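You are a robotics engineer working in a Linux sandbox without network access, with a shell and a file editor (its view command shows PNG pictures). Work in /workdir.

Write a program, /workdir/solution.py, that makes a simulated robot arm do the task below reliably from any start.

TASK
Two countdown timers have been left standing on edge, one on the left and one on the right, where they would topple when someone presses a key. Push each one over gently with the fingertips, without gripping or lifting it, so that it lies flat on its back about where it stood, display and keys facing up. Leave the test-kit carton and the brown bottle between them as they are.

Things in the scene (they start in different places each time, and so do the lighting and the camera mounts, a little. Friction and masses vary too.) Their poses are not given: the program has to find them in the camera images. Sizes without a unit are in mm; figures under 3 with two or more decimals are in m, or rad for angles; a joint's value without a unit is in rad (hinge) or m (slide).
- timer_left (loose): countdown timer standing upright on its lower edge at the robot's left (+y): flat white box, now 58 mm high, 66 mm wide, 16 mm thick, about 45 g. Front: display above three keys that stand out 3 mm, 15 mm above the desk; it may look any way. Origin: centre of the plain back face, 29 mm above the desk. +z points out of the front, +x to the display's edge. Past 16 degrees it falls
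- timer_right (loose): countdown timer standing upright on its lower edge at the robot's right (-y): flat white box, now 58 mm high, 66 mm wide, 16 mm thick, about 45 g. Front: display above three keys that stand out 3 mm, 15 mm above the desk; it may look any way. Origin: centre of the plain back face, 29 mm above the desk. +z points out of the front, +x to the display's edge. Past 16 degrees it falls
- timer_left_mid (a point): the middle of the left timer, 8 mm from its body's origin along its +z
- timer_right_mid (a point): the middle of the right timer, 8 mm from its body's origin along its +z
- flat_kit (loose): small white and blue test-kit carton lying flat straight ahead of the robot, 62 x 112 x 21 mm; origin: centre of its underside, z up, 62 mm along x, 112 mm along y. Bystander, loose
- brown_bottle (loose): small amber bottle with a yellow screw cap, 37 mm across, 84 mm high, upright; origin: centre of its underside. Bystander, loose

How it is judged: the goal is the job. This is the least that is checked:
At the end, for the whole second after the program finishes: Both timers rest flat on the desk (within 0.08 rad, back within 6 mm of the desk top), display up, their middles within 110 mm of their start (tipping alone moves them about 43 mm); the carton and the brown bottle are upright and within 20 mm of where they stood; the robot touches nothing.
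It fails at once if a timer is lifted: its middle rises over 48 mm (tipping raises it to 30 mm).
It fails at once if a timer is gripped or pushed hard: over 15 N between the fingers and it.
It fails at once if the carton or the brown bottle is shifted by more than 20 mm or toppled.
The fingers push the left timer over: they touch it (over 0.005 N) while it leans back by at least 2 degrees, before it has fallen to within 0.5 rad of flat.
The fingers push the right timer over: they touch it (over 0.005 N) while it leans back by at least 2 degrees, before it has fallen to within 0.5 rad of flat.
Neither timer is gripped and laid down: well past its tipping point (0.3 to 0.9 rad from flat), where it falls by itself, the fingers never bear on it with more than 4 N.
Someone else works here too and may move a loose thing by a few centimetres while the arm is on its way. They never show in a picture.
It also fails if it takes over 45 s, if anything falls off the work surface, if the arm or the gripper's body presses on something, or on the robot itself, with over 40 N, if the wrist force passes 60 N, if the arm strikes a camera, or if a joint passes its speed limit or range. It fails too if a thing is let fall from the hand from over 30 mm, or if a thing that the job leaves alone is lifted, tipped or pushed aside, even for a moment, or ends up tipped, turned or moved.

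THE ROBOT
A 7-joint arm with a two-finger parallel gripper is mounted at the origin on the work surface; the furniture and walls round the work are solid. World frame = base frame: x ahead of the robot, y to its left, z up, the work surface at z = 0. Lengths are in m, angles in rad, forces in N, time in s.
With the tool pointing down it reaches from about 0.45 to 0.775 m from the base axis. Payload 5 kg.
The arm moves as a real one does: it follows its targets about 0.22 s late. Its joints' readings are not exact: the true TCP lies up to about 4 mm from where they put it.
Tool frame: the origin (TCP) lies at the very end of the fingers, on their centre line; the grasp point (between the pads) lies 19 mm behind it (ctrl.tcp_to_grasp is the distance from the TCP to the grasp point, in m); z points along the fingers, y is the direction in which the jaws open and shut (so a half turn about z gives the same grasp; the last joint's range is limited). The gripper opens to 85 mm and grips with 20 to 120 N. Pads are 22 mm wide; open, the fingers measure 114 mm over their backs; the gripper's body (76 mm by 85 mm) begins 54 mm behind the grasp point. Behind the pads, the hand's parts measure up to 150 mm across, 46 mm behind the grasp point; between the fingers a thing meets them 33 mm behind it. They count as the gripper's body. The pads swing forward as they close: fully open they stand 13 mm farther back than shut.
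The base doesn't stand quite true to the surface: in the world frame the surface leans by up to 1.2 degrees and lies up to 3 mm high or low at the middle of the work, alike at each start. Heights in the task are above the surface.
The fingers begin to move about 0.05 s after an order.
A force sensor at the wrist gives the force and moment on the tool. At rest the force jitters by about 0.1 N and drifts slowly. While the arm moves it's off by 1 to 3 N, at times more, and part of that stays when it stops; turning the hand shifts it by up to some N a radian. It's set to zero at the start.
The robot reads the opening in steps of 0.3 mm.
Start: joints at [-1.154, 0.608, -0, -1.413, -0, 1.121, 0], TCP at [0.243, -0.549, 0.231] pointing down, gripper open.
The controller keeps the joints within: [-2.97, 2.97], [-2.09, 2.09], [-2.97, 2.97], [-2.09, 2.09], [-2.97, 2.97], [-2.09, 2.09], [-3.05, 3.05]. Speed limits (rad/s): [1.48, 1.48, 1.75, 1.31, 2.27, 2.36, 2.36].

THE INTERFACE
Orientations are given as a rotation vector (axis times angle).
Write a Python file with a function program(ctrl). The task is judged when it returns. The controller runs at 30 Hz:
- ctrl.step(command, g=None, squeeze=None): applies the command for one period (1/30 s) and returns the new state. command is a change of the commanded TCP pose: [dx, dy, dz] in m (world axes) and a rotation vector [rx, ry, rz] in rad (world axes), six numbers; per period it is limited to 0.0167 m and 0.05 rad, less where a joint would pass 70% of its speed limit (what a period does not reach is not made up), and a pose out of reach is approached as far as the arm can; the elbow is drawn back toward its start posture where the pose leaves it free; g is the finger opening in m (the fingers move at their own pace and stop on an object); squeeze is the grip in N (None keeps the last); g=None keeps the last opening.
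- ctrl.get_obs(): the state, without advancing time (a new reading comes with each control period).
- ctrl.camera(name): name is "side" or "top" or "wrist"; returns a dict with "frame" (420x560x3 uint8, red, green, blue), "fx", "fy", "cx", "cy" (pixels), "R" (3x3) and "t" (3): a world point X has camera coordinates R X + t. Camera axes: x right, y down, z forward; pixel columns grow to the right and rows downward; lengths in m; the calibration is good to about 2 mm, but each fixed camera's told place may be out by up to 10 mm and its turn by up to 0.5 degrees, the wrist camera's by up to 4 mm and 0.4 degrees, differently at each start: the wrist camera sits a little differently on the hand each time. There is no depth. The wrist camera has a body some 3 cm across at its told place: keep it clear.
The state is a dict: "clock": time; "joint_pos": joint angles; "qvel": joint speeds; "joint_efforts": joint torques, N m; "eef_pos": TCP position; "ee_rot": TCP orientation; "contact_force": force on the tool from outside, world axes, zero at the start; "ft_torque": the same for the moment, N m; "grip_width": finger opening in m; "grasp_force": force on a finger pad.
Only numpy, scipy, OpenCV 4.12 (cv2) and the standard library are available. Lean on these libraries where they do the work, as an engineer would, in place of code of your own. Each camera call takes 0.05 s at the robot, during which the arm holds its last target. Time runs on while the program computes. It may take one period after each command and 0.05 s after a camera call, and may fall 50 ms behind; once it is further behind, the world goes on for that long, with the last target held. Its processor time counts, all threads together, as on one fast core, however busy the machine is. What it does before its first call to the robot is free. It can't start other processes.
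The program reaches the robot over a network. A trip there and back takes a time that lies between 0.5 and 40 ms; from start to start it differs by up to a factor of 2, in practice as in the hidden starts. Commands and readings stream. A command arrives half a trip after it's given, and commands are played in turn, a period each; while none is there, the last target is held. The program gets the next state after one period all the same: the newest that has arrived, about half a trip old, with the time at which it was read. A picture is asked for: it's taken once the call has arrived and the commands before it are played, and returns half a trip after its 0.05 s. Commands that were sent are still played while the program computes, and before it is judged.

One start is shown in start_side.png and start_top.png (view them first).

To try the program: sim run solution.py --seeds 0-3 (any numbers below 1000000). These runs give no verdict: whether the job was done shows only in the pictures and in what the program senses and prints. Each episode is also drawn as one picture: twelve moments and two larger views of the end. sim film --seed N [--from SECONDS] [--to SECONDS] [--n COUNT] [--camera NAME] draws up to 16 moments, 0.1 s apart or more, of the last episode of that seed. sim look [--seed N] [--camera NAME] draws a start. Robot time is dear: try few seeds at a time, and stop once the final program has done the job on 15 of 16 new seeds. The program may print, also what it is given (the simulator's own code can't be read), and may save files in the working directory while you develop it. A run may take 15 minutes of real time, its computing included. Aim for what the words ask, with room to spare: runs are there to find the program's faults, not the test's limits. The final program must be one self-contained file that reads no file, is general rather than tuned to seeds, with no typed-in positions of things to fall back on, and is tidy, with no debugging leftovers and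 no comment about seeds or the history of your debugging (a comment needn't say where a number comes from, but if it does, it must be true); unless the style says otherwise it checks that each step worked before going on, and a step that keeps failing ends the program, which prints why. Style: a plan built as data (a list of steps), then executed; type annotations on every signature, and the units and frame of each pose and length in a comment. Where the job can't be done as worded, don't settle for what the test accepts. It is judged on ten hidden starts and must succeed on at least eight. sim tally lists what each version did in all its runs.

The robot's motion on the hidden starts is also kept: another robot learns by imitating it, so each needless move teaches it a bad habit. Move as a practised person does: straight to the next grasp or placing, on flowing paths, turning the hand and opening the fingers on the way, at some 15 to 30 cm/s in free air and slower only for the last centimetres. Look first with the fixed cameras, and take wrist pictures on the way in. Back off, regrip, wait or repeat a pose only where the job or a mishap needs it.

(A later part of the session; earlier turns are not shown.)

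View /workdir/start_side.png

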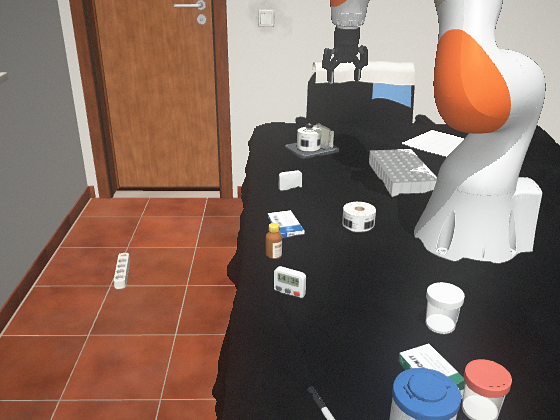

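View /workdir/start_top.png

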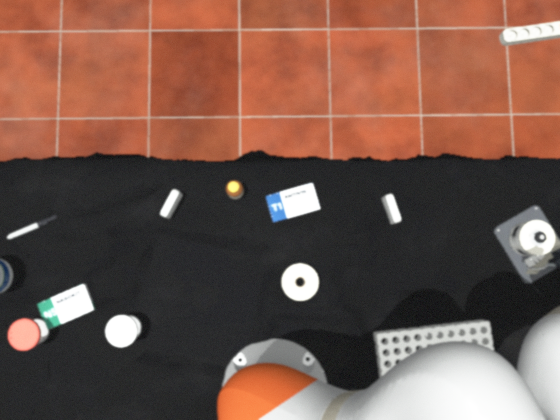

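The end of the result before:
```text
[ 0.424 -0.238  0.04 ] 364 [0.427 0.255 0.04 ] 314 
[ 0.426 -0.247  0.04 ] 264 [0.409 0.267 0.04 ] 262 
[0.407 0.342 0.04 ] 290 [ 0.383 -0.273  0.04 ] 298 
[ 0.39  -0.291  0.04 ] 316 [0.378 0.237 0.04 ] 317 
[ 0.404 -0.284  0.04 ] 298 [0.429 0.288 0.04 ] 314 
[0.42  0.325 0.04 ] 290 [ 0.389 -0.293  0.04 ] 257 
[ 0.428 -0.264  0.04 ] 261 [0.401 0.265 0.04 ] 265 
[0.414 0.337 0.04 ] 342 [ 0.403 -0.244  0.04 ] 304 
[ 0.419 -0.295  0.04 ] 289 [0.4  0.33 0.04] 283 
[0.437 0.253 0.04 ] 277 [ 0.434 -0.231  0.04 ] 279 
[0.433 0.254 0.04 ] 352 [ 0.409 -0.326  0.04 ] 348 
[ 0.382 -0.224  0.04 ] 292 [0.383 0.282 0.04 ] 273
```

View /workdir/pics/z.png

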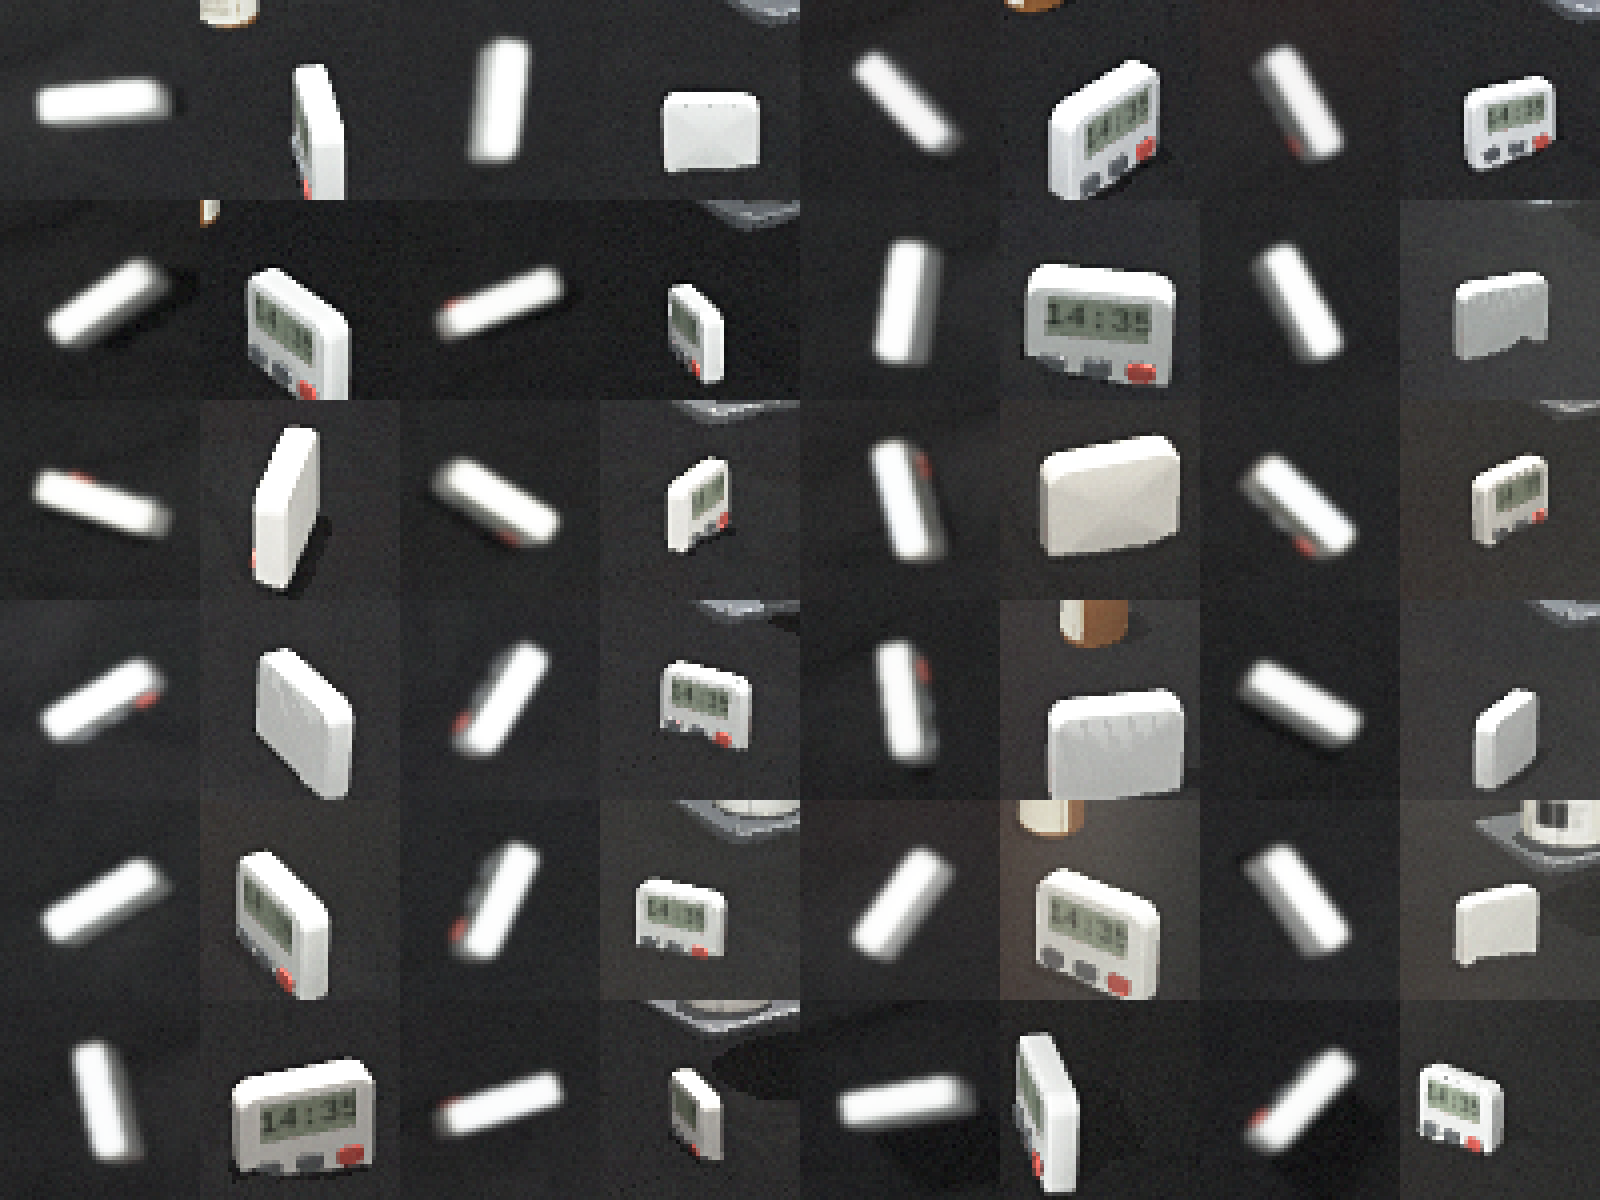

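```bash
cd /workdir; cat > perc.py <<'E'
from __future__ import annotations
import numpy as np, cv2
from dataclasses import dataclass
from scipy.optimize import least_squares
WIDTH,HEIGHT,THICK=.066,.058,.016
def hull_pts(rad=.006,bev=.0015):
    P=[]
    for sw in(-1,1):
        for sh in(-1,1):
            for a in np.linspace(0,np.pi/2,4):
                for r,t in((rad,THICK/2-bev),(rad-bev,THICK/2)):
                    for s in(-1,1):
                        P.append((s*t,sw*(WIDTH/2-rad+r*np.cos(a)),sh*(HEIGHT/2-rad+r*np.sin(a))))
    return np.array(P)
BODY=hull_pts()
A=np.linspace(0,2*np.pi,32,endpoint=False); DIRS=np.stack([np.cos(A),np.sin(A)])
def proj(c,X):
    p=X@c['R'].T+c['t']; return p[...,:2]/p[...,2:]*[c['fx'],c['fy']]+[c['cx'],c['cy']]
def back(c,u,z):
    o=-c['R'].T@c['t']; d=c['R'].T@np.array([(u[0]-c['cx'])/c['fx'],(u[1]-c['cy'])/c['fy'],1]); return o+d*(z-o[2])/d[2]
def place(p,P):
    c,s=np.cos(p[3]),np.sin(p[3]); return P@np.array([[c,s,0],[-s,c,0],[0,0,1]])+p[:3]
def blobs(c,thr=40):
    g=c['frame'].min(2); bg=np.median(g[g<80])
    m=(g>bg+thr).astype(np.uint8)
    return [k[:,0].astype(float) for k in cv2.findContours(m,cv2.RETR_LIST,cv2.CHAIN_APPROX_SIMPLE)[0] if cv2.contourArea(k)>60]
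def fit(c,k,p0,sig):
    h=(k@DIRS).max(0)+.3
    f=lambda p:np.r_[(proj(c,place(p,BODY))@DIRS).max(0)-h,(p-p0)/sig]
    r=least_squares(f,p0,x_scale=[.01,.01,.01,.3],loss='soft_l1',max_nfev=20,ftol=1e-3)
    return r.x,r.fun[:32]
E
cat > t1.py <<'E'
from perc import *
import pickle,time
D=[pickle.load(open(f'd/p{i}.pkl','rb')) for i in range(12)]
for i,d in enumerate(D):
    c=d['top']
    for k in blobs(c):
        (u,v),(a,b),ang=cv2.minAreaRect(k.astype(np.float32))
        X=back(c,(u,v),.029)
        if not(20<max(a,b)<50 and min(a,b)<25): continue
        ang=np.radians(ang+(90 if a>b else 0)); Y=back(c,(u+np.cos(ang),v+np.sin(ang)),.029)-X
        t=time.time();p,r=fit(c,k,np.r_[X,np.arctan2(Y[1],Y[0])],np.array([.05,.05,.001,1]));t=time.time()-t
        print(i,p.round(3),'mean %.2f sd %.2f t %.3f'%(r.mean(),r.std(),t),end=' ')
        for n in('side','wrist'):
            s=d[n]; u=proj(s,p[:3]); B=blobs(s); kk=min(B,key=lambda k:np.linalg.norm((k.min(0)+k.max(0))/2-u))
            if n=='wrist' and p[1]>0: continue
            q,r=fit(s,kk,p,np.array([.015,.015,.005,.1]))
            print('|',n,(q-p).round(3),'%.2f %.2f'%(r.mean(),r.std()),end=' ')
        print()
E
python t1.py
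```

```text
0 [0.28  0.621 0.029 1.612] mean 3.23 sd 2.33 t 0.004 | side [ 0.005  0.081  0.11  -0.34 ] -2.23 9.70 
0 [0.282 0.611 0.029 1.654] mean 1.55 sd 1.85 t 0.002 | side [-0.021  0.014  0.032 -0.351] -6.66 10.92 
0 [ 0.381  0.569  0.029 -2.667] mean 1.69 sd 0.74 t 0.002 | side [-0.083 -0.572 -0.604 -0.094] 3.94 2.58 
0 [ 0.428  0.255  0.029 -3.035] mean -0.55 sd 0.29 t 0.002 | side [-0.011 -0.034 -0.035  0.019] 0.42 0.33 
0 [ 0.424 -0.239  0.029 -1.693] mean -0.63 sd 0.15 t 0.002 | side [-0.005 -0.013 -0.018  0.084] 0.49 0.43 | wrist [ 0.003  0.033 -0.022 -0.084] 0.12 1.09 
1 [ 0.279  0.628  0.029 -1.562] mean 2.91 sd 2.22 t 0.003 | side [ 0.003  0.029  0.06  -0.309] -6.21 10.93 
1 [ 0.381  0.573  0.029 -2.573] mean 1.69 sd 0.87 t 0.004 | side [-0.08  -0.543 -0.597 -0.145] 3.37 2.22 
1 [ 0.409  0.267  0.029 -2.541] mean -0.08 sd 0.28 t 0.002 | side [-0.001 -0.024 -0.028 -0.019] 0.38 0.37 
1 [ 0.426 -0.248  0.029 -2.817] mean -0.37 sd 0.39 t 0.002 | side [ 0.003 -0.011 -0.017 -0.013] 0.64 0.47 | wrist [-0.001  0.03  -0.026  0.052] 0.15 0.56 
2 [0.266 0.608 0.029 1.772] mean 3.94 sd 2.64 t 0.003 | side [ 0.023  0.084  0.11  -0.432] -15.06 20.40 
2 [ 0.365  0.579  0.029 -2.562] mean 1.86 sd 0.89 t 0.005 | side [-0.061 -0.432 -0.458 -0.018] 2.61 2.00 
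2 [ 0.383 -0.273  0.029  2.565] mean -0.18 sd 0.30 t 0.002 | side [ 0.002 -0.031 -0.003  0.064] 0.57 0.50 | wrist [ 0.011  0.012 -0.018 -0.025] 0.18 0.44 
2 [0.407 0.344 0.029 2.823] mean -0.28 sd 0.42 t 0.002 | side [ 0.001 -0.062 -0.036 -0.02 ] 0.36 0.37 
2 [ 0.743 -0.276  0.029 -1.538] mean 3.87 sd 2.16 t 0.002 | side [-0.095  0.53   0.173  0.246] -3.89 6.16 | wrist [-0.203 -0.29   0.008 -1.841] -1.50 9.48 
3 [0.272 0.597 0.029 1.658] mean 2.26 sd 2.07 t 0.003 | side [-0.008  0.006  0.02  -0.338] -7.98 12.02 
3 [ 0.27   0.619  0.029 -1.536] mean 1.65 sd 2.28 t 0.002 | side [ 0.006  0.029  0.065 -0.28 ] -5.82 10.58 
3 [ 0.371  0.559  0.029 -2.636] mean 1.70 sd 0.66 t 0.002 | side [-0.06  -0.449 -0.494  0.098] 2.32 1.69 
3 [ 0.378  0.238  0.029 -2.604] mean -0.51 sd 0.32 t 0.002 | side [-0.003 -0.012 -0.008 -0.036] 0.38 0.48 
3 [ 0.39  -0.292  0.029 -2.117] mean -0.36 sd 0.31 t 0.002 | side [-0.005 -0.024 -0.002 -0.094] 0.44 0.51 | wrist [ 0.011  0.049 -0.038  0.107] 0.60 2.64 
3 [0.719 0.594 0.029 3.046] mean 3.13 sd 2.53 t 0.002 | side [ 0.1   -0.544 -0.413 -0.593] 3.60 3.38 
3 [ 0.708 -0.212  0.029 -2.075] mean -1.98 sd 3.29 t 0.002 | side [ 0.003  0.064 -0.013  0.547] -10.19 6.49 | wrist [-0.195  0.347 -0.151  0.219] 0.68 2.96 
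4 [ 0.369  0.566  0.029 -2.579] mean 1.61 sd 0.88 t 0.002 | side [-0.062 -0.565 -0.589 -0.306] 5.13 3.40 
4 [ 0.429  0.288  0.029 -2.624] mean -0.11 sd 0.31 t 0.002 | side [ 0.005 -0.054 -0.041  0.021] 0.50 0.48 
4 [ 0.405 -0.284  0.029 -2.018] mean -0.11 sd 0.39 t 0.002 | side [ 0.014 -0.024 -0.013 -0.087] 0.82 0.80 | wrist [ 0.015  0.016 -0.02  -0.051] 0.21 0.86 
5 [0.273 0.618 0.029 1.783] mean 3.96 sd 2.37 t 0.004 | side [ 0.009  0.087  0.112 -0.6  ] -27.45 20.26 
5 [ 0.374  0.565  0.029 -2.566] mean 1.74 sd 1.02 t 0.003 | side [ 0.01  -0.006 -0.013  0.128] 3.05 4.87 
5 [ 0.35  -0.543  0.029 -2.024] mean 2.88 sd 1.74 t 0.002 | side [ 0.002 -0.009 -0.013 -0.124] 2.52 3.17 | wrist [ 0.119  0.028 -0.736 -0.159] 3.09 2.53 
5 [ 0.389 -0.294  0.029 -2.87 ] mean 0.31 sd 0.62 t 0.001 | side [ 0.001 -0.028 -0.011 -0.02 ] 0.93 0.74 | wrist [ 0.012  0.028 -0.032 -0.024] 0.40 1.26 
5 [0.42  0.325 0.029 1.774] mean 0.08 sd 0.38 t 0.001 | side [-0.006 -0.051 -0.037 -0.03 ] 0.57 0.88 
6 [ 0.369  0.563  0.029 -2.609] mean 1.91 sd 0.71 t 0.002 | side [-0.059 -0.445 -0.51   0.057] 2.51 1.67 
6 [0.401 0.266 0.029 2.336] mean 0.16 sd 0.32 t 0.002 | side [-0.003 -0.025 -0.023 -0.002] 0.39 0.38 
6 [ 0.429 -0.263  0.029  2.076] mean 0.09 sd 0.41 t 0.002 | side [-0.005 -0.003 -0.004  0.092] 0.30 0.47 | wrist [ 0.006  0.038 -0.024 -0.072] 0.13 0.54 
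7 [ 0.375  0.559  0.029 -2.752] mean 3.93 sd 1.81 t 0.002 | side [-0.072 -0.6   -0.627 -0.13 ] 5.29 3.50 
7 [ 0.403 -0.245  0.029  2.026] mean 0.06 sd 0.47 t 0.001 | side [-0.    -0.016 -0.007  0.091] 0.55 0.54 | wrist [ 0.005  0.037 -0.027  0.044] 0.87 2.31 
7 [ 0.414  0.337  0.029 -1.708] mean -0.15 sd 0.32 t 0.002 | side [-0.002 -0.033 -0.025 -0.128] 0.55 0.94 
8 [ 0.373  0.564  0.029 -2.567] mean 1.62 sd 1.01 t 0.004 | side [-0.049  0.118  0.128  0.328] -49.45 26.68 
8 [0.4   0.329 0.029 1.807] mean 0.00 sd 0.26 t 0.002 | side [-0.01  -0.047 -0.021  0.001] 0.45 0.57 
8 [ 0.418 -0.295  0.029  2.333] mean -0.01 sd 0.45 t 0.001 | side [-0.006 -0.038 -0.002  0.073] 0.51 0.54 | wrist [ 0.009  0.034 -0.024 -0.042] 0.16 0.42 
9 [0.285 0.636 0.029 1.629] mean 0.71 sd 1.91 t 0.002 | side [-0.068 -0.195 -0.16  -0.305] 1.88 4.14 
9 [ 0.385  0.571  0.029 -2.704] mean 1.80 sd 0.93 t 0.001 | side [-0.096 -0.562 -0.627 -0.016] 3.55 2.44 
9 [ 0.434 -0.232  0.029  2.62 ] mean -0.12 sd 0.34 t 0.001 | side [-0.004 -0.01  -0.021  0.037] 0.59 0.52 | wrist [ 0.195  0.548 -0.489 -0.012] 1.08 0.47 
9 [0.438 0.252 0.029 1.7  ] mean -0.03 sd 0.34 t 0.001 | side [-0.01  -0.029 -0.035  0.053] 0.39 0.37 
10 [0.271 0.604 0.029 1.772] mean 3.60 sd 2.44 t 0.003 | side [ 0.067  0.287  0.285 -0.461] -10.26 23.19 
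10 [ 0.373  0.571  0.029 -2.571] mean 1.83 sd 0.85 t 0.003 | side [-0.07  -0.445 -0.475  0.024] 2.43 1.94 
10 [ 0.355 -0.544  0.029 -2.001] mean 1.23 sd 1.32 t 0.002 | side [ 0.    -0.013 -0.021 -0.094] 2.68 2.79 | wrist [ 0.119  0.052 -0.726  0.084] 2.99 2.37 
10 [ 0.409 -0.327  0.029  2.134] mean -0.18 sd 0.29 t 0.002 | side [ 0.003 -0.006 -0.01   0.037] 0.49 0.48 | wrist [ 0.006  0.012 -0.014 -0.004] 0.12 0.40 
10 [ 0.433  0.256  0.029 -2.214] mean -0.34 sd 0.36 t 0.002 | side [-0.    -0.02  -0.022  0.012] 0.40 0.41 
11 [ 0.36   0.565  0.029 -2.686] mean 1.88 sd 0.94 t 0.001 | side [-0.039 -0.547 -0.566 -0.023] 3.40 2.24 
11 [ 0.383  0.282  0.029 -2.963] mean -0.18 sd 0.36 t 0.002 | side [ 0.023 -0.037 -0.021  0.018] 0.39 0.29 
11 [ 0.383 -0.224  0.029 -2.309] mean -0.28 sd 0.38 t 0.001 | side [ 0.027 -0.031 -0.007 -0.049] 0.68 0.68 | wrist [ 0.037  0.079 -0.071 -0.322] 0.41 1.57
```

```bash
cd /workdir; cat perc.py > probe2.py; cat >> probe2.py <<'E'
import pickle,os
from scipy.spatial.transform import Rotation as Rot
def program(ctrl):
    log=[]; st=[]
    o=ctrl.get_obs(); cmd=np.array(o['eef_pos']); Rc=Rot.from_rotvec(o['ee_rot'])
    def cam(n):
        t0=ctrl.get_obs()['clock']; c=ctrl.camera(n); c=dict(c); c['name']=n; c['obs']=ctrl.get_obs(); c['t0']=t0; log.append(c); return c
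    c=cam('top'); cam('side'); T=[]
    for k in blobs(c):
        (u,v),(a,b),ang=cv2.minAreaRect(k.astype(np.float32))
        X=back(c,(u,v),.029)
        if not(20<max(a,b)<50 and min(a,b)<25): continue
        ang=np.radians(ang+(90 if a>b else 0)); Y=back(c,(u+np.cos(ang),v+np.sin(ang)),.029)-X
        p,r=fit(c,k,np.r_[X,np.arctan2(Y[1],Y[0])],np.array([.05,.05,.001,1]))
        if np.sqrt((r**2).mean())<1: T.append(p)
    T.sort(key=lambda p:p[1]); print(T)
    yaw=np.arctan2(*Rc.as_matrix()[1::-1,0])
    def go(p,y,dur,every=6):
        nonlocal cmd,Rc,yaw
        p0=cmd.copy();y0=yaw;n=int(dur*30)
        for i in range(1,n+1):
            s=.5-.5*np.cos(np.pi*i/n); q=p0+(p-p0)*s; yy=y0+(y-y0)*s
            o=ctrl.step(np.r_[q-cmd,0,0,yy-yaw],g=.002,squeeze=20); cmd=q;yaw=yy; st.append((cmd.copy(),yaw,o))
            if i%every==0: cam('wrist')
    # seed 1: both face +x-ish
    for j,p in enumerate(T):
        a=p[3] if np.cos(p[3])>0 else p[3]+np.pi
        n=np.array([np.cos(a),np.sin(a),0]); S=np.r_[p[:2],0]+.04*n
        h=(a+np.pi+np.pi)%(2*np.pi)-np.pi
        h=(h%(2*np.pi))-2*np.pi
        hs=[h+np.pi/2,h] if j==0 else [h+np.pi*1.5]
        for hh in hs:
            go(S+[0,0,.12],hh,2.5); go(cmd,yaw,.5,15); cam('side')
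            go(S+[0,0,.044],hh,1,5); go(cmd,yaw,.5,15); cam('side')
            if hh!=hs[-1]: go(S+[0,0,.12],hh,.7,99)
        go(S-.047*n+[0,0,.044],yaw,1.2,6); go(cmd+[0,0,.08],yaw,.8,4);go(cmd,yaw,.5,15); cam('side')
    pickle.dump((log,st),open('d/run.pkl','wb'))
E
sim run probe2.py --seeds 1-1; python -c "
import pickle,cv2,numpy as np
log,st=pickle.load(open('d/run.pkl','rb'))
W=[c for c in log if c['name']=='wrist']; print(len(W))
ims=[cv2.putText(cv2.resize(c['frame'],None,fx=.4,fy=.4,interpolation=cv2.INTER_AREA),'%d z%.3f'%(i,c['obs']['eef_pos'][2]),(2,12),0,.45,(255,255,0)) for i,c in enumerate(W)]
while len(ims)%9: ims.append(ims[0]*0)
cv2.imwrite('pics/w.png',np.vstack([np.hstack(ims[i:i+9]) for i in range(0,len(ims),9)])[...,::-1])
"
```

View /workdir/pics/w.png

```text
seed 1: stopped at 28.27 s: the program stopped with an error, or used up its computing time (28.27 s)
  peaks (forces smoothed over 0.04 s; joint_speed as a share of its limit): {'wrist_N': 2.48, 'joint_speed': 0.36}
  printed:
    Traceback (most recent call last):
      File "/workdir/probe2.py", line 68, in program
        pickle.dump((log,st),open('d/run.pkl','wb'))
        ~~~~~~~~~~~^^^^^^^^^^^^^^^^^^^^^^^^^^^^^^^^^
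    OSError: [Errno 27] File too large
    [array([ 0.3833287 , -0.27292308,  0.02903831,  2.56462128]), array([0.40713735, 0.34363501, 0.02905103, 2.82267734])]
seed 1 drawn, picture: /workdir/pics/film_13_1.png
1 run
Traceback (most recent call last):
  File "<string>", line 3, in <module>
    log,st=pickle.load(open('d/run.pkl','rb'))
           ~~~~~~~~~~~^^^^^^^^^^^^^^^^^^^^^^^^
_pickle.UnpicklingError: pickle data was truncated
```

```text
The path /workdir/pics/w.png does not exist. Please provide a valid path.
```

View /workdir/pics/film_13_1.png

```bash
cd /workdir; ls -la d; sim tally
```

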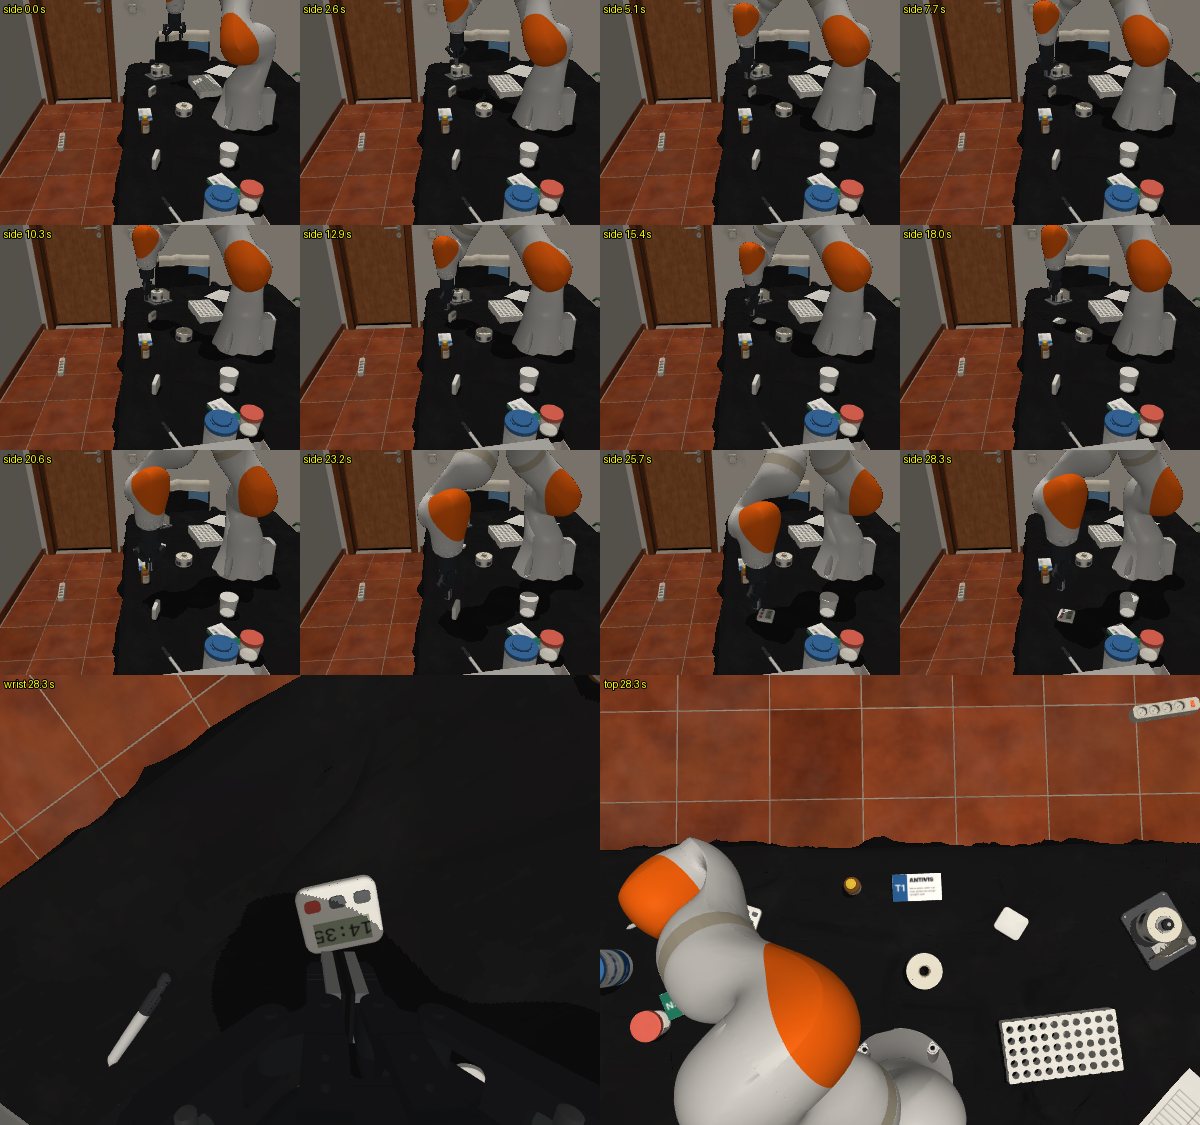

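```text
total 90408
drwxr-xr-x 2 agent agent     4096 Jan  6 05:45 .
drwxr-xr-x 4 agent agent     4096 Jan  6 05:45 ..
-rw-r--r-- 1 agent agent  2118409 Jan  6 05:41 p0.pkl
-rw-r--r-- 1 agent agent  2118409 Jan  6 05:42 p1.pkl
-rw-r--r-- 1 agent agent  2118409 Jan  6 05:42 p10.pkl
-rw-r--r-- 1 agent agent  2118409 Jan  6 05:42 p11.pkl
-rw-r--r-- 1 agent agent  2118409 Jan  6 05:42 p2.pkl
-rw-r--r-- 1 agent agent  2118409 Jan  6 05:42 p3.pkl
-rw-r--r-- 1 agent agent  2118409 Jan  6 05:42 p4.pkl
-rw-r--r-- 1 agent agent  2118409 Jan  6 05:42 p5.pkl
-rw-r--r-- 1 agent agent  2118409 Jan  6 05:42 p6.pkl
-rw-r--r-- 1 agent agent  2118409 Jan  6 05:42 p7.pkl
-rw-r--r-- 1 agent agent  2118409 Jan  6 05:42 p8.pkl
-rw-r--r-- 1 agent agent  2118409 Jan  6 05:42 p9.pkl
-rw-r--r-- 1 agent agent 67108864 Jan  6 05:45 run.pkl
version 1, probe.py: 1 runs, on seeds 0; peak wrist force 0 N, highest fall 0 mm, largest shift of a thing to be left alone 0 mm
version 2, probe.py: 11 runs, on seeds 1-11; peak wrist force 0 N, highest fall 0 mm, largest shift of a thing to be left alone 0 mm
version 3, probe2.py: 1 runs, on seeds 1; peak wrist force 2 N, highest fall 9 mm, largest shift of a thing to be left alone 0 mm
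The program as it stands hasn't run.
```

```bash
cd /workdir; cat > rec.py <<'E'
import pickle,cv2,numpy as np
u=pickle._Unpickler(open('d/run.pkl','rb'))
try: u.load()
except Exception as e: print(repr(e))
log=[v for v in u.memo.values() if isinstance(v,dict) and 'frame' in v and 'obs' in v]
print(len(log)); pickle.dump(log,open('d/log1.pkl','wb'))
W=[c for c in log if c['name']=='wrist']; print(len(W))
ims=[cv2.putText(cv2.resize(c['frame'],None,fx=.36,fy=.36,interpolation=cv2.INTER_AREA),'%d z%.3f'%(i,c['obs']['eef_pos'][2]),(2,12),0,.45,(255,255,0)) for i,c in enumerate(W)]
while len(ims)%9: ims.append(ims[0]*0)
cv2.imwrite('pics/w.png',np.vstack([np.hstack(ims[i:i+9]) for i in range(0,len(ims),9)])[...,::-1])
E
python rec.py
```

View /workdir/pics/w.png

```text
EOFError()
95
86
```

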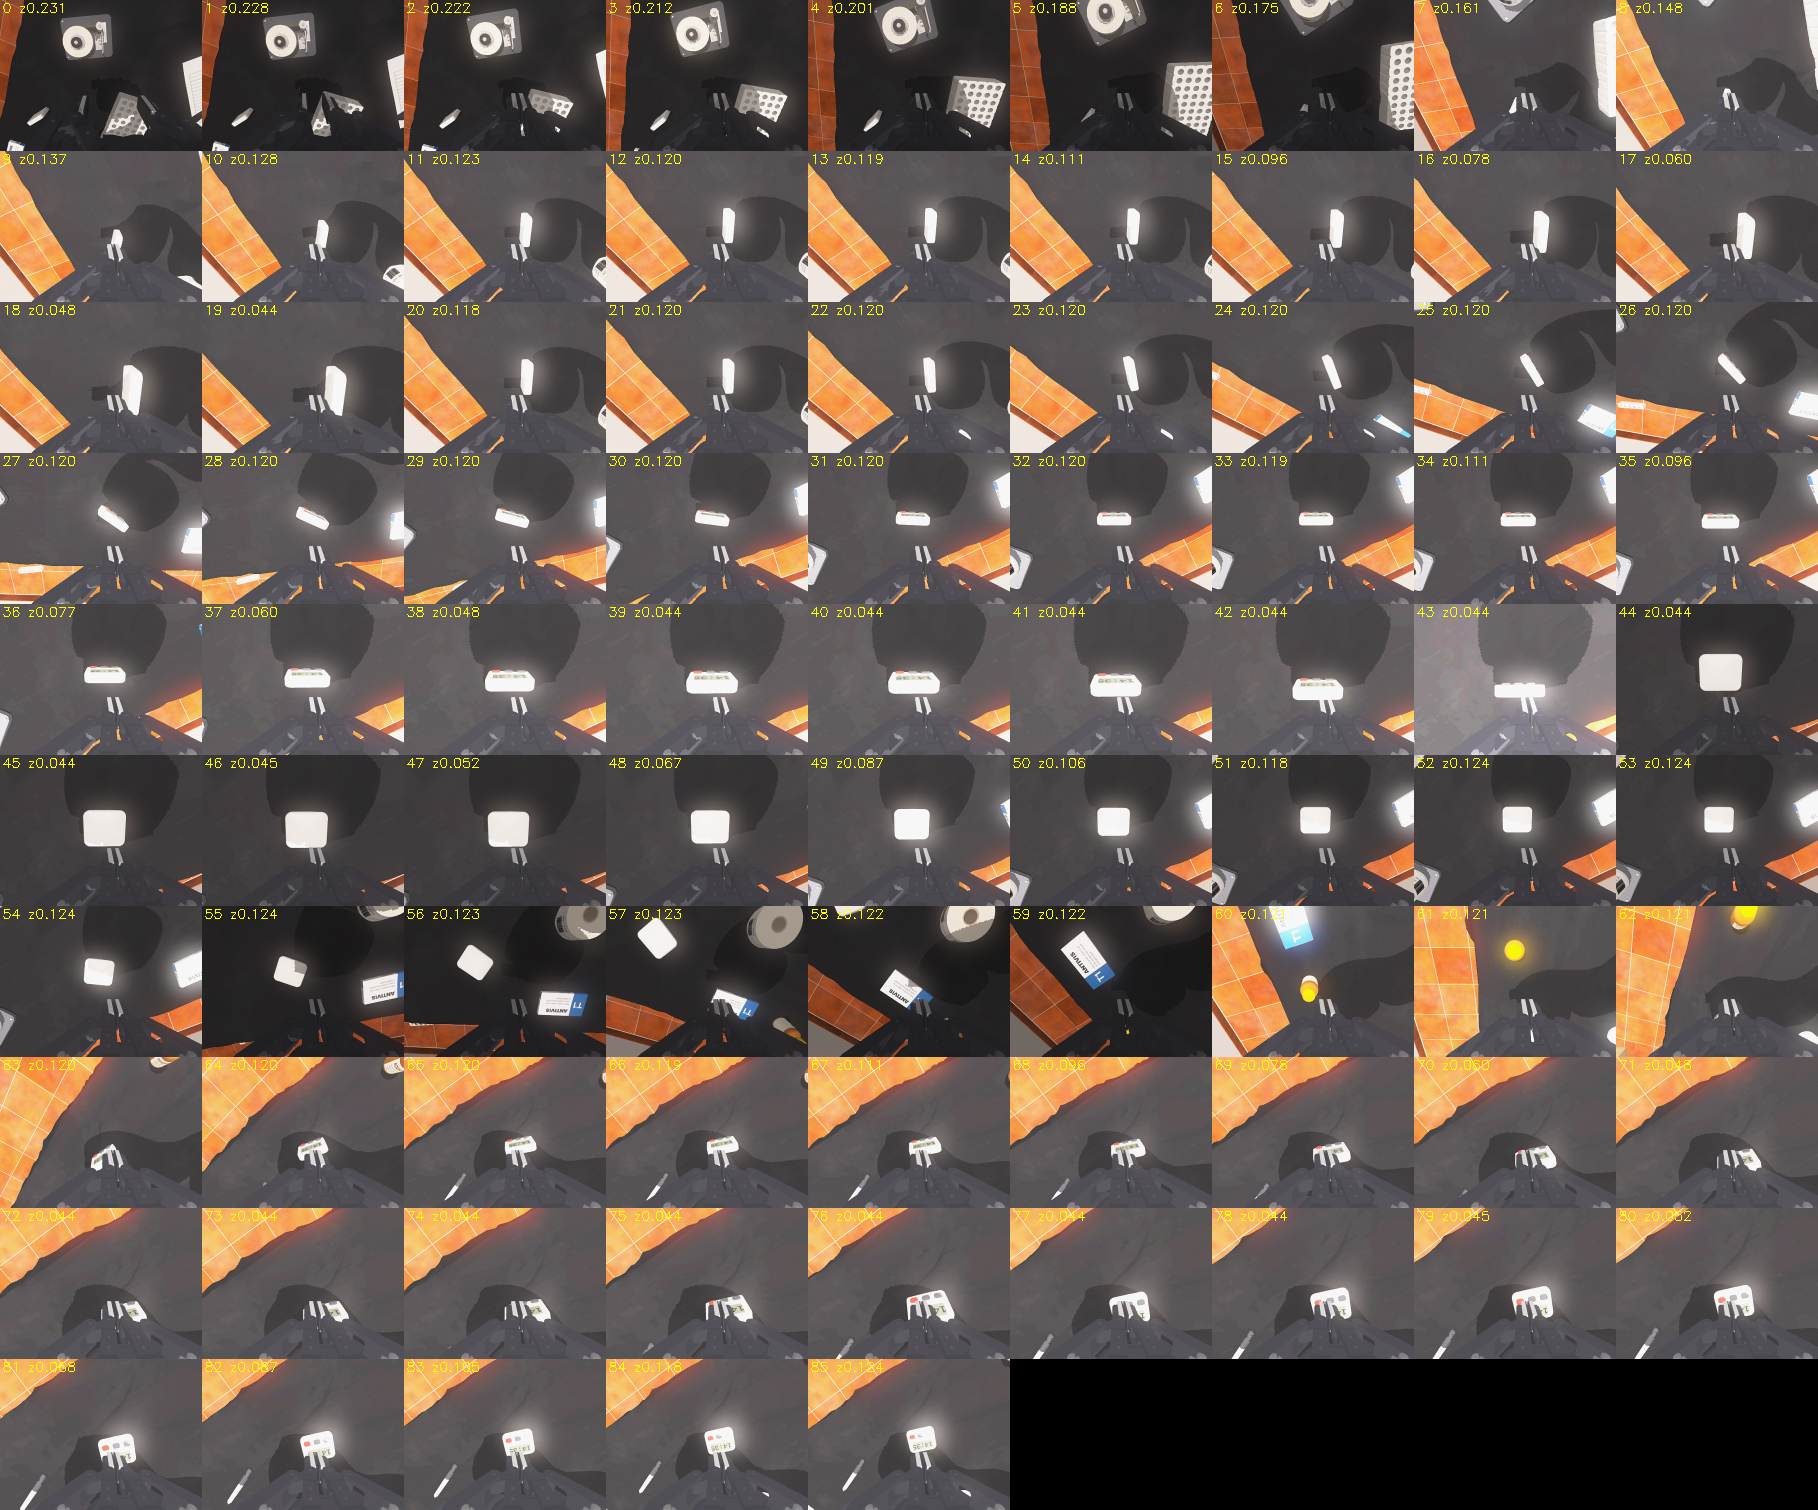

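```bash
cd /workdir; cat > t2.py <<'E'
from perc import *
import pickle
from scipy.spatial.transform import Rotation as Rot
log=pickle.load(open('d/log1.pkl','rb'))
W=[c for c in log if c['name']=='wrist']
p0=np.array([.3833,-.2729,.029,2.5646])
for i,c in enumerate(W[:42]):
    g=c['frame'].min(2); u=proj(c,p0[:3]); x,y=u.astype(int)
    roi=g[max(y-70,0):y+70,max(x-70,0):x+70]; bg=np.median(roi); hi=np.percentile(roi,99.5)
    m=(g>bg+.5*(hi-bg)).astype(np.uint8)
    B=[k[:,0].astype(float) for k in cv2.findContours(m,cv2.RETR_LIST,cv2.CHAIN_APPROX_SIMPLE)[0] if cv2.contourArea(k)>60]
    k=min(B,key=lambda k:np.linalg.norm((k.min(0)+k.max(0))/2-u))
    q,r=fit(c,k,p0,np.array([.05,.05,.05,1]))
    o=c['obs'];Rt=Rot.from_rotvec(o['ee_rot']).as_matrix()
    print(i,'%.3f %.3f'%(c['t0'],o['clock']),bg,hi,(q*[1e3,1e3,1e3,57.3]).round(1),'%.2f %.2f'%(r.mean(),r.std()),(Rt.T@(-c['R'].T@c['t']-o['eef_pos'])*1e3).round(1))
ims=[W[i]['frame'][120:360,170:430] for i in (4,13,16,19,33,39,43,65,69,76,82,85)]
cv2.imwrite('pics/w.png',cv2.resize(np.vstack([np.hstack(ims[i:i+4]) for i in range(0,12,4)])[...,::-1],None,fx=1.8,fy=1.8))
E
python t2.py
```

View /workdir/pics/w.png

```text
0 0.367 0.458 34.0 233.0 [ 404.2 -234.3  -14.2  148.2] 0.20 1.45 [  77.7  -19.8 -142.9]
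1 0.658 0.750 34.0 233.0 [ 401.  -244.2   -5.1  147.5] 0.28 1.44 [  78.6  -18.7 -143.5]
2 0.950 1.042 38.0 245.0 [ 402.2 -242.3   -7.6  148.7] 0.19 1.52 [  79.6  -17.8 -144.2]
3 1.242 1.342 38.0 244.0 [ 400.2 -247.2   -4.2  147.8] 0.24 1.37 [  81.3  -16.8 -145.1]
4 1.542 1.642 34.0 231.0 [ 400.8 -246.8   -8.   146.3] 0.40 1.61 [  82.6  -16.7 -145.5]
5 1.842 1.933 34.0 131.0 [ 417.4 -173.2 -132.7  130.7] 0.81 2.15 [  82.8  -17.6 -145.4]
6 2.133 2.225 33.0 127.00500000000102 [ 435.3   10.4 -442.3  149.2] -0.85 3.35 [  83.5  -18.3 -145.5]
7 2.425 2.517 70.0 250.0 [ 415.  -163.4 -186.2  142.1] 0.02 1.55 [  83.7  -19.2 -145.4]
8 2.717 2.817 79.0 249.0 [ 375.9 -241.6  -53.   202.2] -1.67 3.94 [  84.4  -20.  -145.5]
9 3.017 3.117 78.0 253.00500000000102 [ 389.5 -279.2   23.6  152.4] -1.53 3.78 [  83.3  -20.7 -145. ]
10 3.317 3.408 83.0 255.0 [ 392.7 -291.9   58.8  148.5] 0.54 2.28 [  81.1  -20.8 -144.1]
11 3.608 3.700 93.0 255.0 [ 397.3 -298.1   82.5  144. ] 1.31 3.89 [  79.5  -20.6 -143.5]
12 4.300 4.392 94.0 255.0 [ 391.3 -283.1   21.8  146.3] 0.10 0.53 [  77.4  -20.2 -142.7]
13 4.650 4.750 94.0 255.0 [ 391.4 -283.1   22.1  146.4] 0.11 0.51 [  77.4  -20.2 -143.6]
14 4.917 5.008 95.0 255.0 [ 391.4 -282.8   21.8  146.5] 0.08 0.54 [  77.4  -20.2 -145.2]
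15 5.175 5.267 93.0 255.0 [ 391.3 -283.    22.4  146.4] 0.10 0.55 [  77.4  -20.2 -146.5]
16 5.433 5.525 93.0 255.0 [ 390.4 -282.    20.3  147.5] 0.07 0.91 [  77.4  -20.2 -146.9]
17 5.692 5.792 94.0 255.0 [ 390.2 -281.7   20.5  147.6] 0.18 1.29 [  77.4  -20.2 -146.7]
18 5.958 6.058 96.0 255.0 [ 389.5 -280.8   19.1  148.3] 0.36 2.28 [  77.4  -20.2 -144.6]
19 6.558 6.650 96.0 255.0 [ 388.3 -279.2   15.7  149.4] 0.34 2.28 [  77.4  -20.2 -142.7]
20 7.642 7.733 94.0 255.0 [ 391.3 -282.8   21.7  146.4] 0.11 0.54 [  77.4  -20.5 -141.4]
21 7.933 8.033 95.0 255.0 [ 391.5 -283.1   21.8  146.4] 0.11 0.55 [  77.1  -21.3 -142.6]
22 8.233 8.333 94.0 255.0 [ 391.8 -283.5   21.6  146.6] 0.05 0.31 [  76.9  -22.1 -142.7]
23 8.533 8.625 92.0 255.0 [ 392.1 -284.6   22.6  146.5] 0.03 0.33 [  76.8  -22.4 -142.7]
24 8.825 8.917 90.0 255.0 [ 392.5 -285.5   22.4  146.7] 0.02 0.30 [  76.7  -22.8 -142.7]
25 9.117 9.208 90.0 254.0 [ 392.6 -286.7   22.8  146.7] -0.02 0.28 [  76.6  -23.1 -142.7]
26 9.408 9.508 88.0 251.0 [ 392.7 -288.2   22.7  147.1] -0.06 0.41 [  76.4  -23.7 -142.7]
27 9.708 9.808 97.0 255.0 [ 549.3 -141.1 -645.8  151.2] 0.39 0.91 [  76.4  -23.5 -142.7]
28 10.008 10.100 96.0 255.0 [ 575.2 -174.  -703.2  149.1] 0.32 0.72 [  76.7  -22.8 -142.7]
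29 10.300 10.392 93.0 255.0 [ 549.1 -228.1 -607.9  148.2] 0.41 1.04 [  76.8  -22.4 -142.7]
30 10.592 10.683 90.0 255.0 [ 536.3 -259.7 -572.   146.1] 0.39 1.19 [  77.   -21.8 -142.7]
31 10.883 10.983 88.0 255.0 [ 529.6 -280.4 -572.1  147.1] 0.37 1.18 [  77.1  -21.2 -142.7]
32 11.583 11.683 85.0 255.0 [ 464.2 -329.  -412.3  145.2] -9.84 7.02 [  77.4  -20.2 -142.7]
33 11.933 12.025 85.0 255.0 [ 514.8 -292.3 -530.6  146.9] 0.46 1.10 [  77.4  -20.2 -143.4]
34 12.192 12.283 86.0 255.0 [ 527.2 -291.4 -557.9  146.7] 0.40 1.31 [  77.4  -20.2 -145.2]
35 12.450 12.550 89.0 255.0 [ 539.9 -292.1 -575.   147.1] 0.28 1.32 [  77.4  -20.2 -147.2]
36 12.717 12.817 93.0 255.0 [ 549.2 -291.5 -551.4  146.9] 0.31 1.45 [  77.4  -20.2 -147.5]
37 12.983 13.075 102.0 255.0 [  735.2  -348.7 -1190.1   149.5] 0.32 0.66 [  77.4  -20.2 -146. ]
38 13.242 13.333 106.0 255.0 [  726.   -345.7 -1057.4   150.5] 0.27 0.74 [  77.4  -20.2 -144.4]
39 13.833 13.925 102.0 255.0 [  730.6  -348.9 -1033.7   151.2] 0.32 0.86 [  77.4  -20.2 -142.7]
40 14.217 14.317 100.0 255.0 [  730.7  -350.  -1026.1   151.3] 0.29 0.82 [  76.8  -20.2 -142.7]
41 14.517 14.608 102.0 255.0 [  768.2  -370.1 -1064.9   150. ] 0.28 0.77 [  75.9  -20.2 -142.7]
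```

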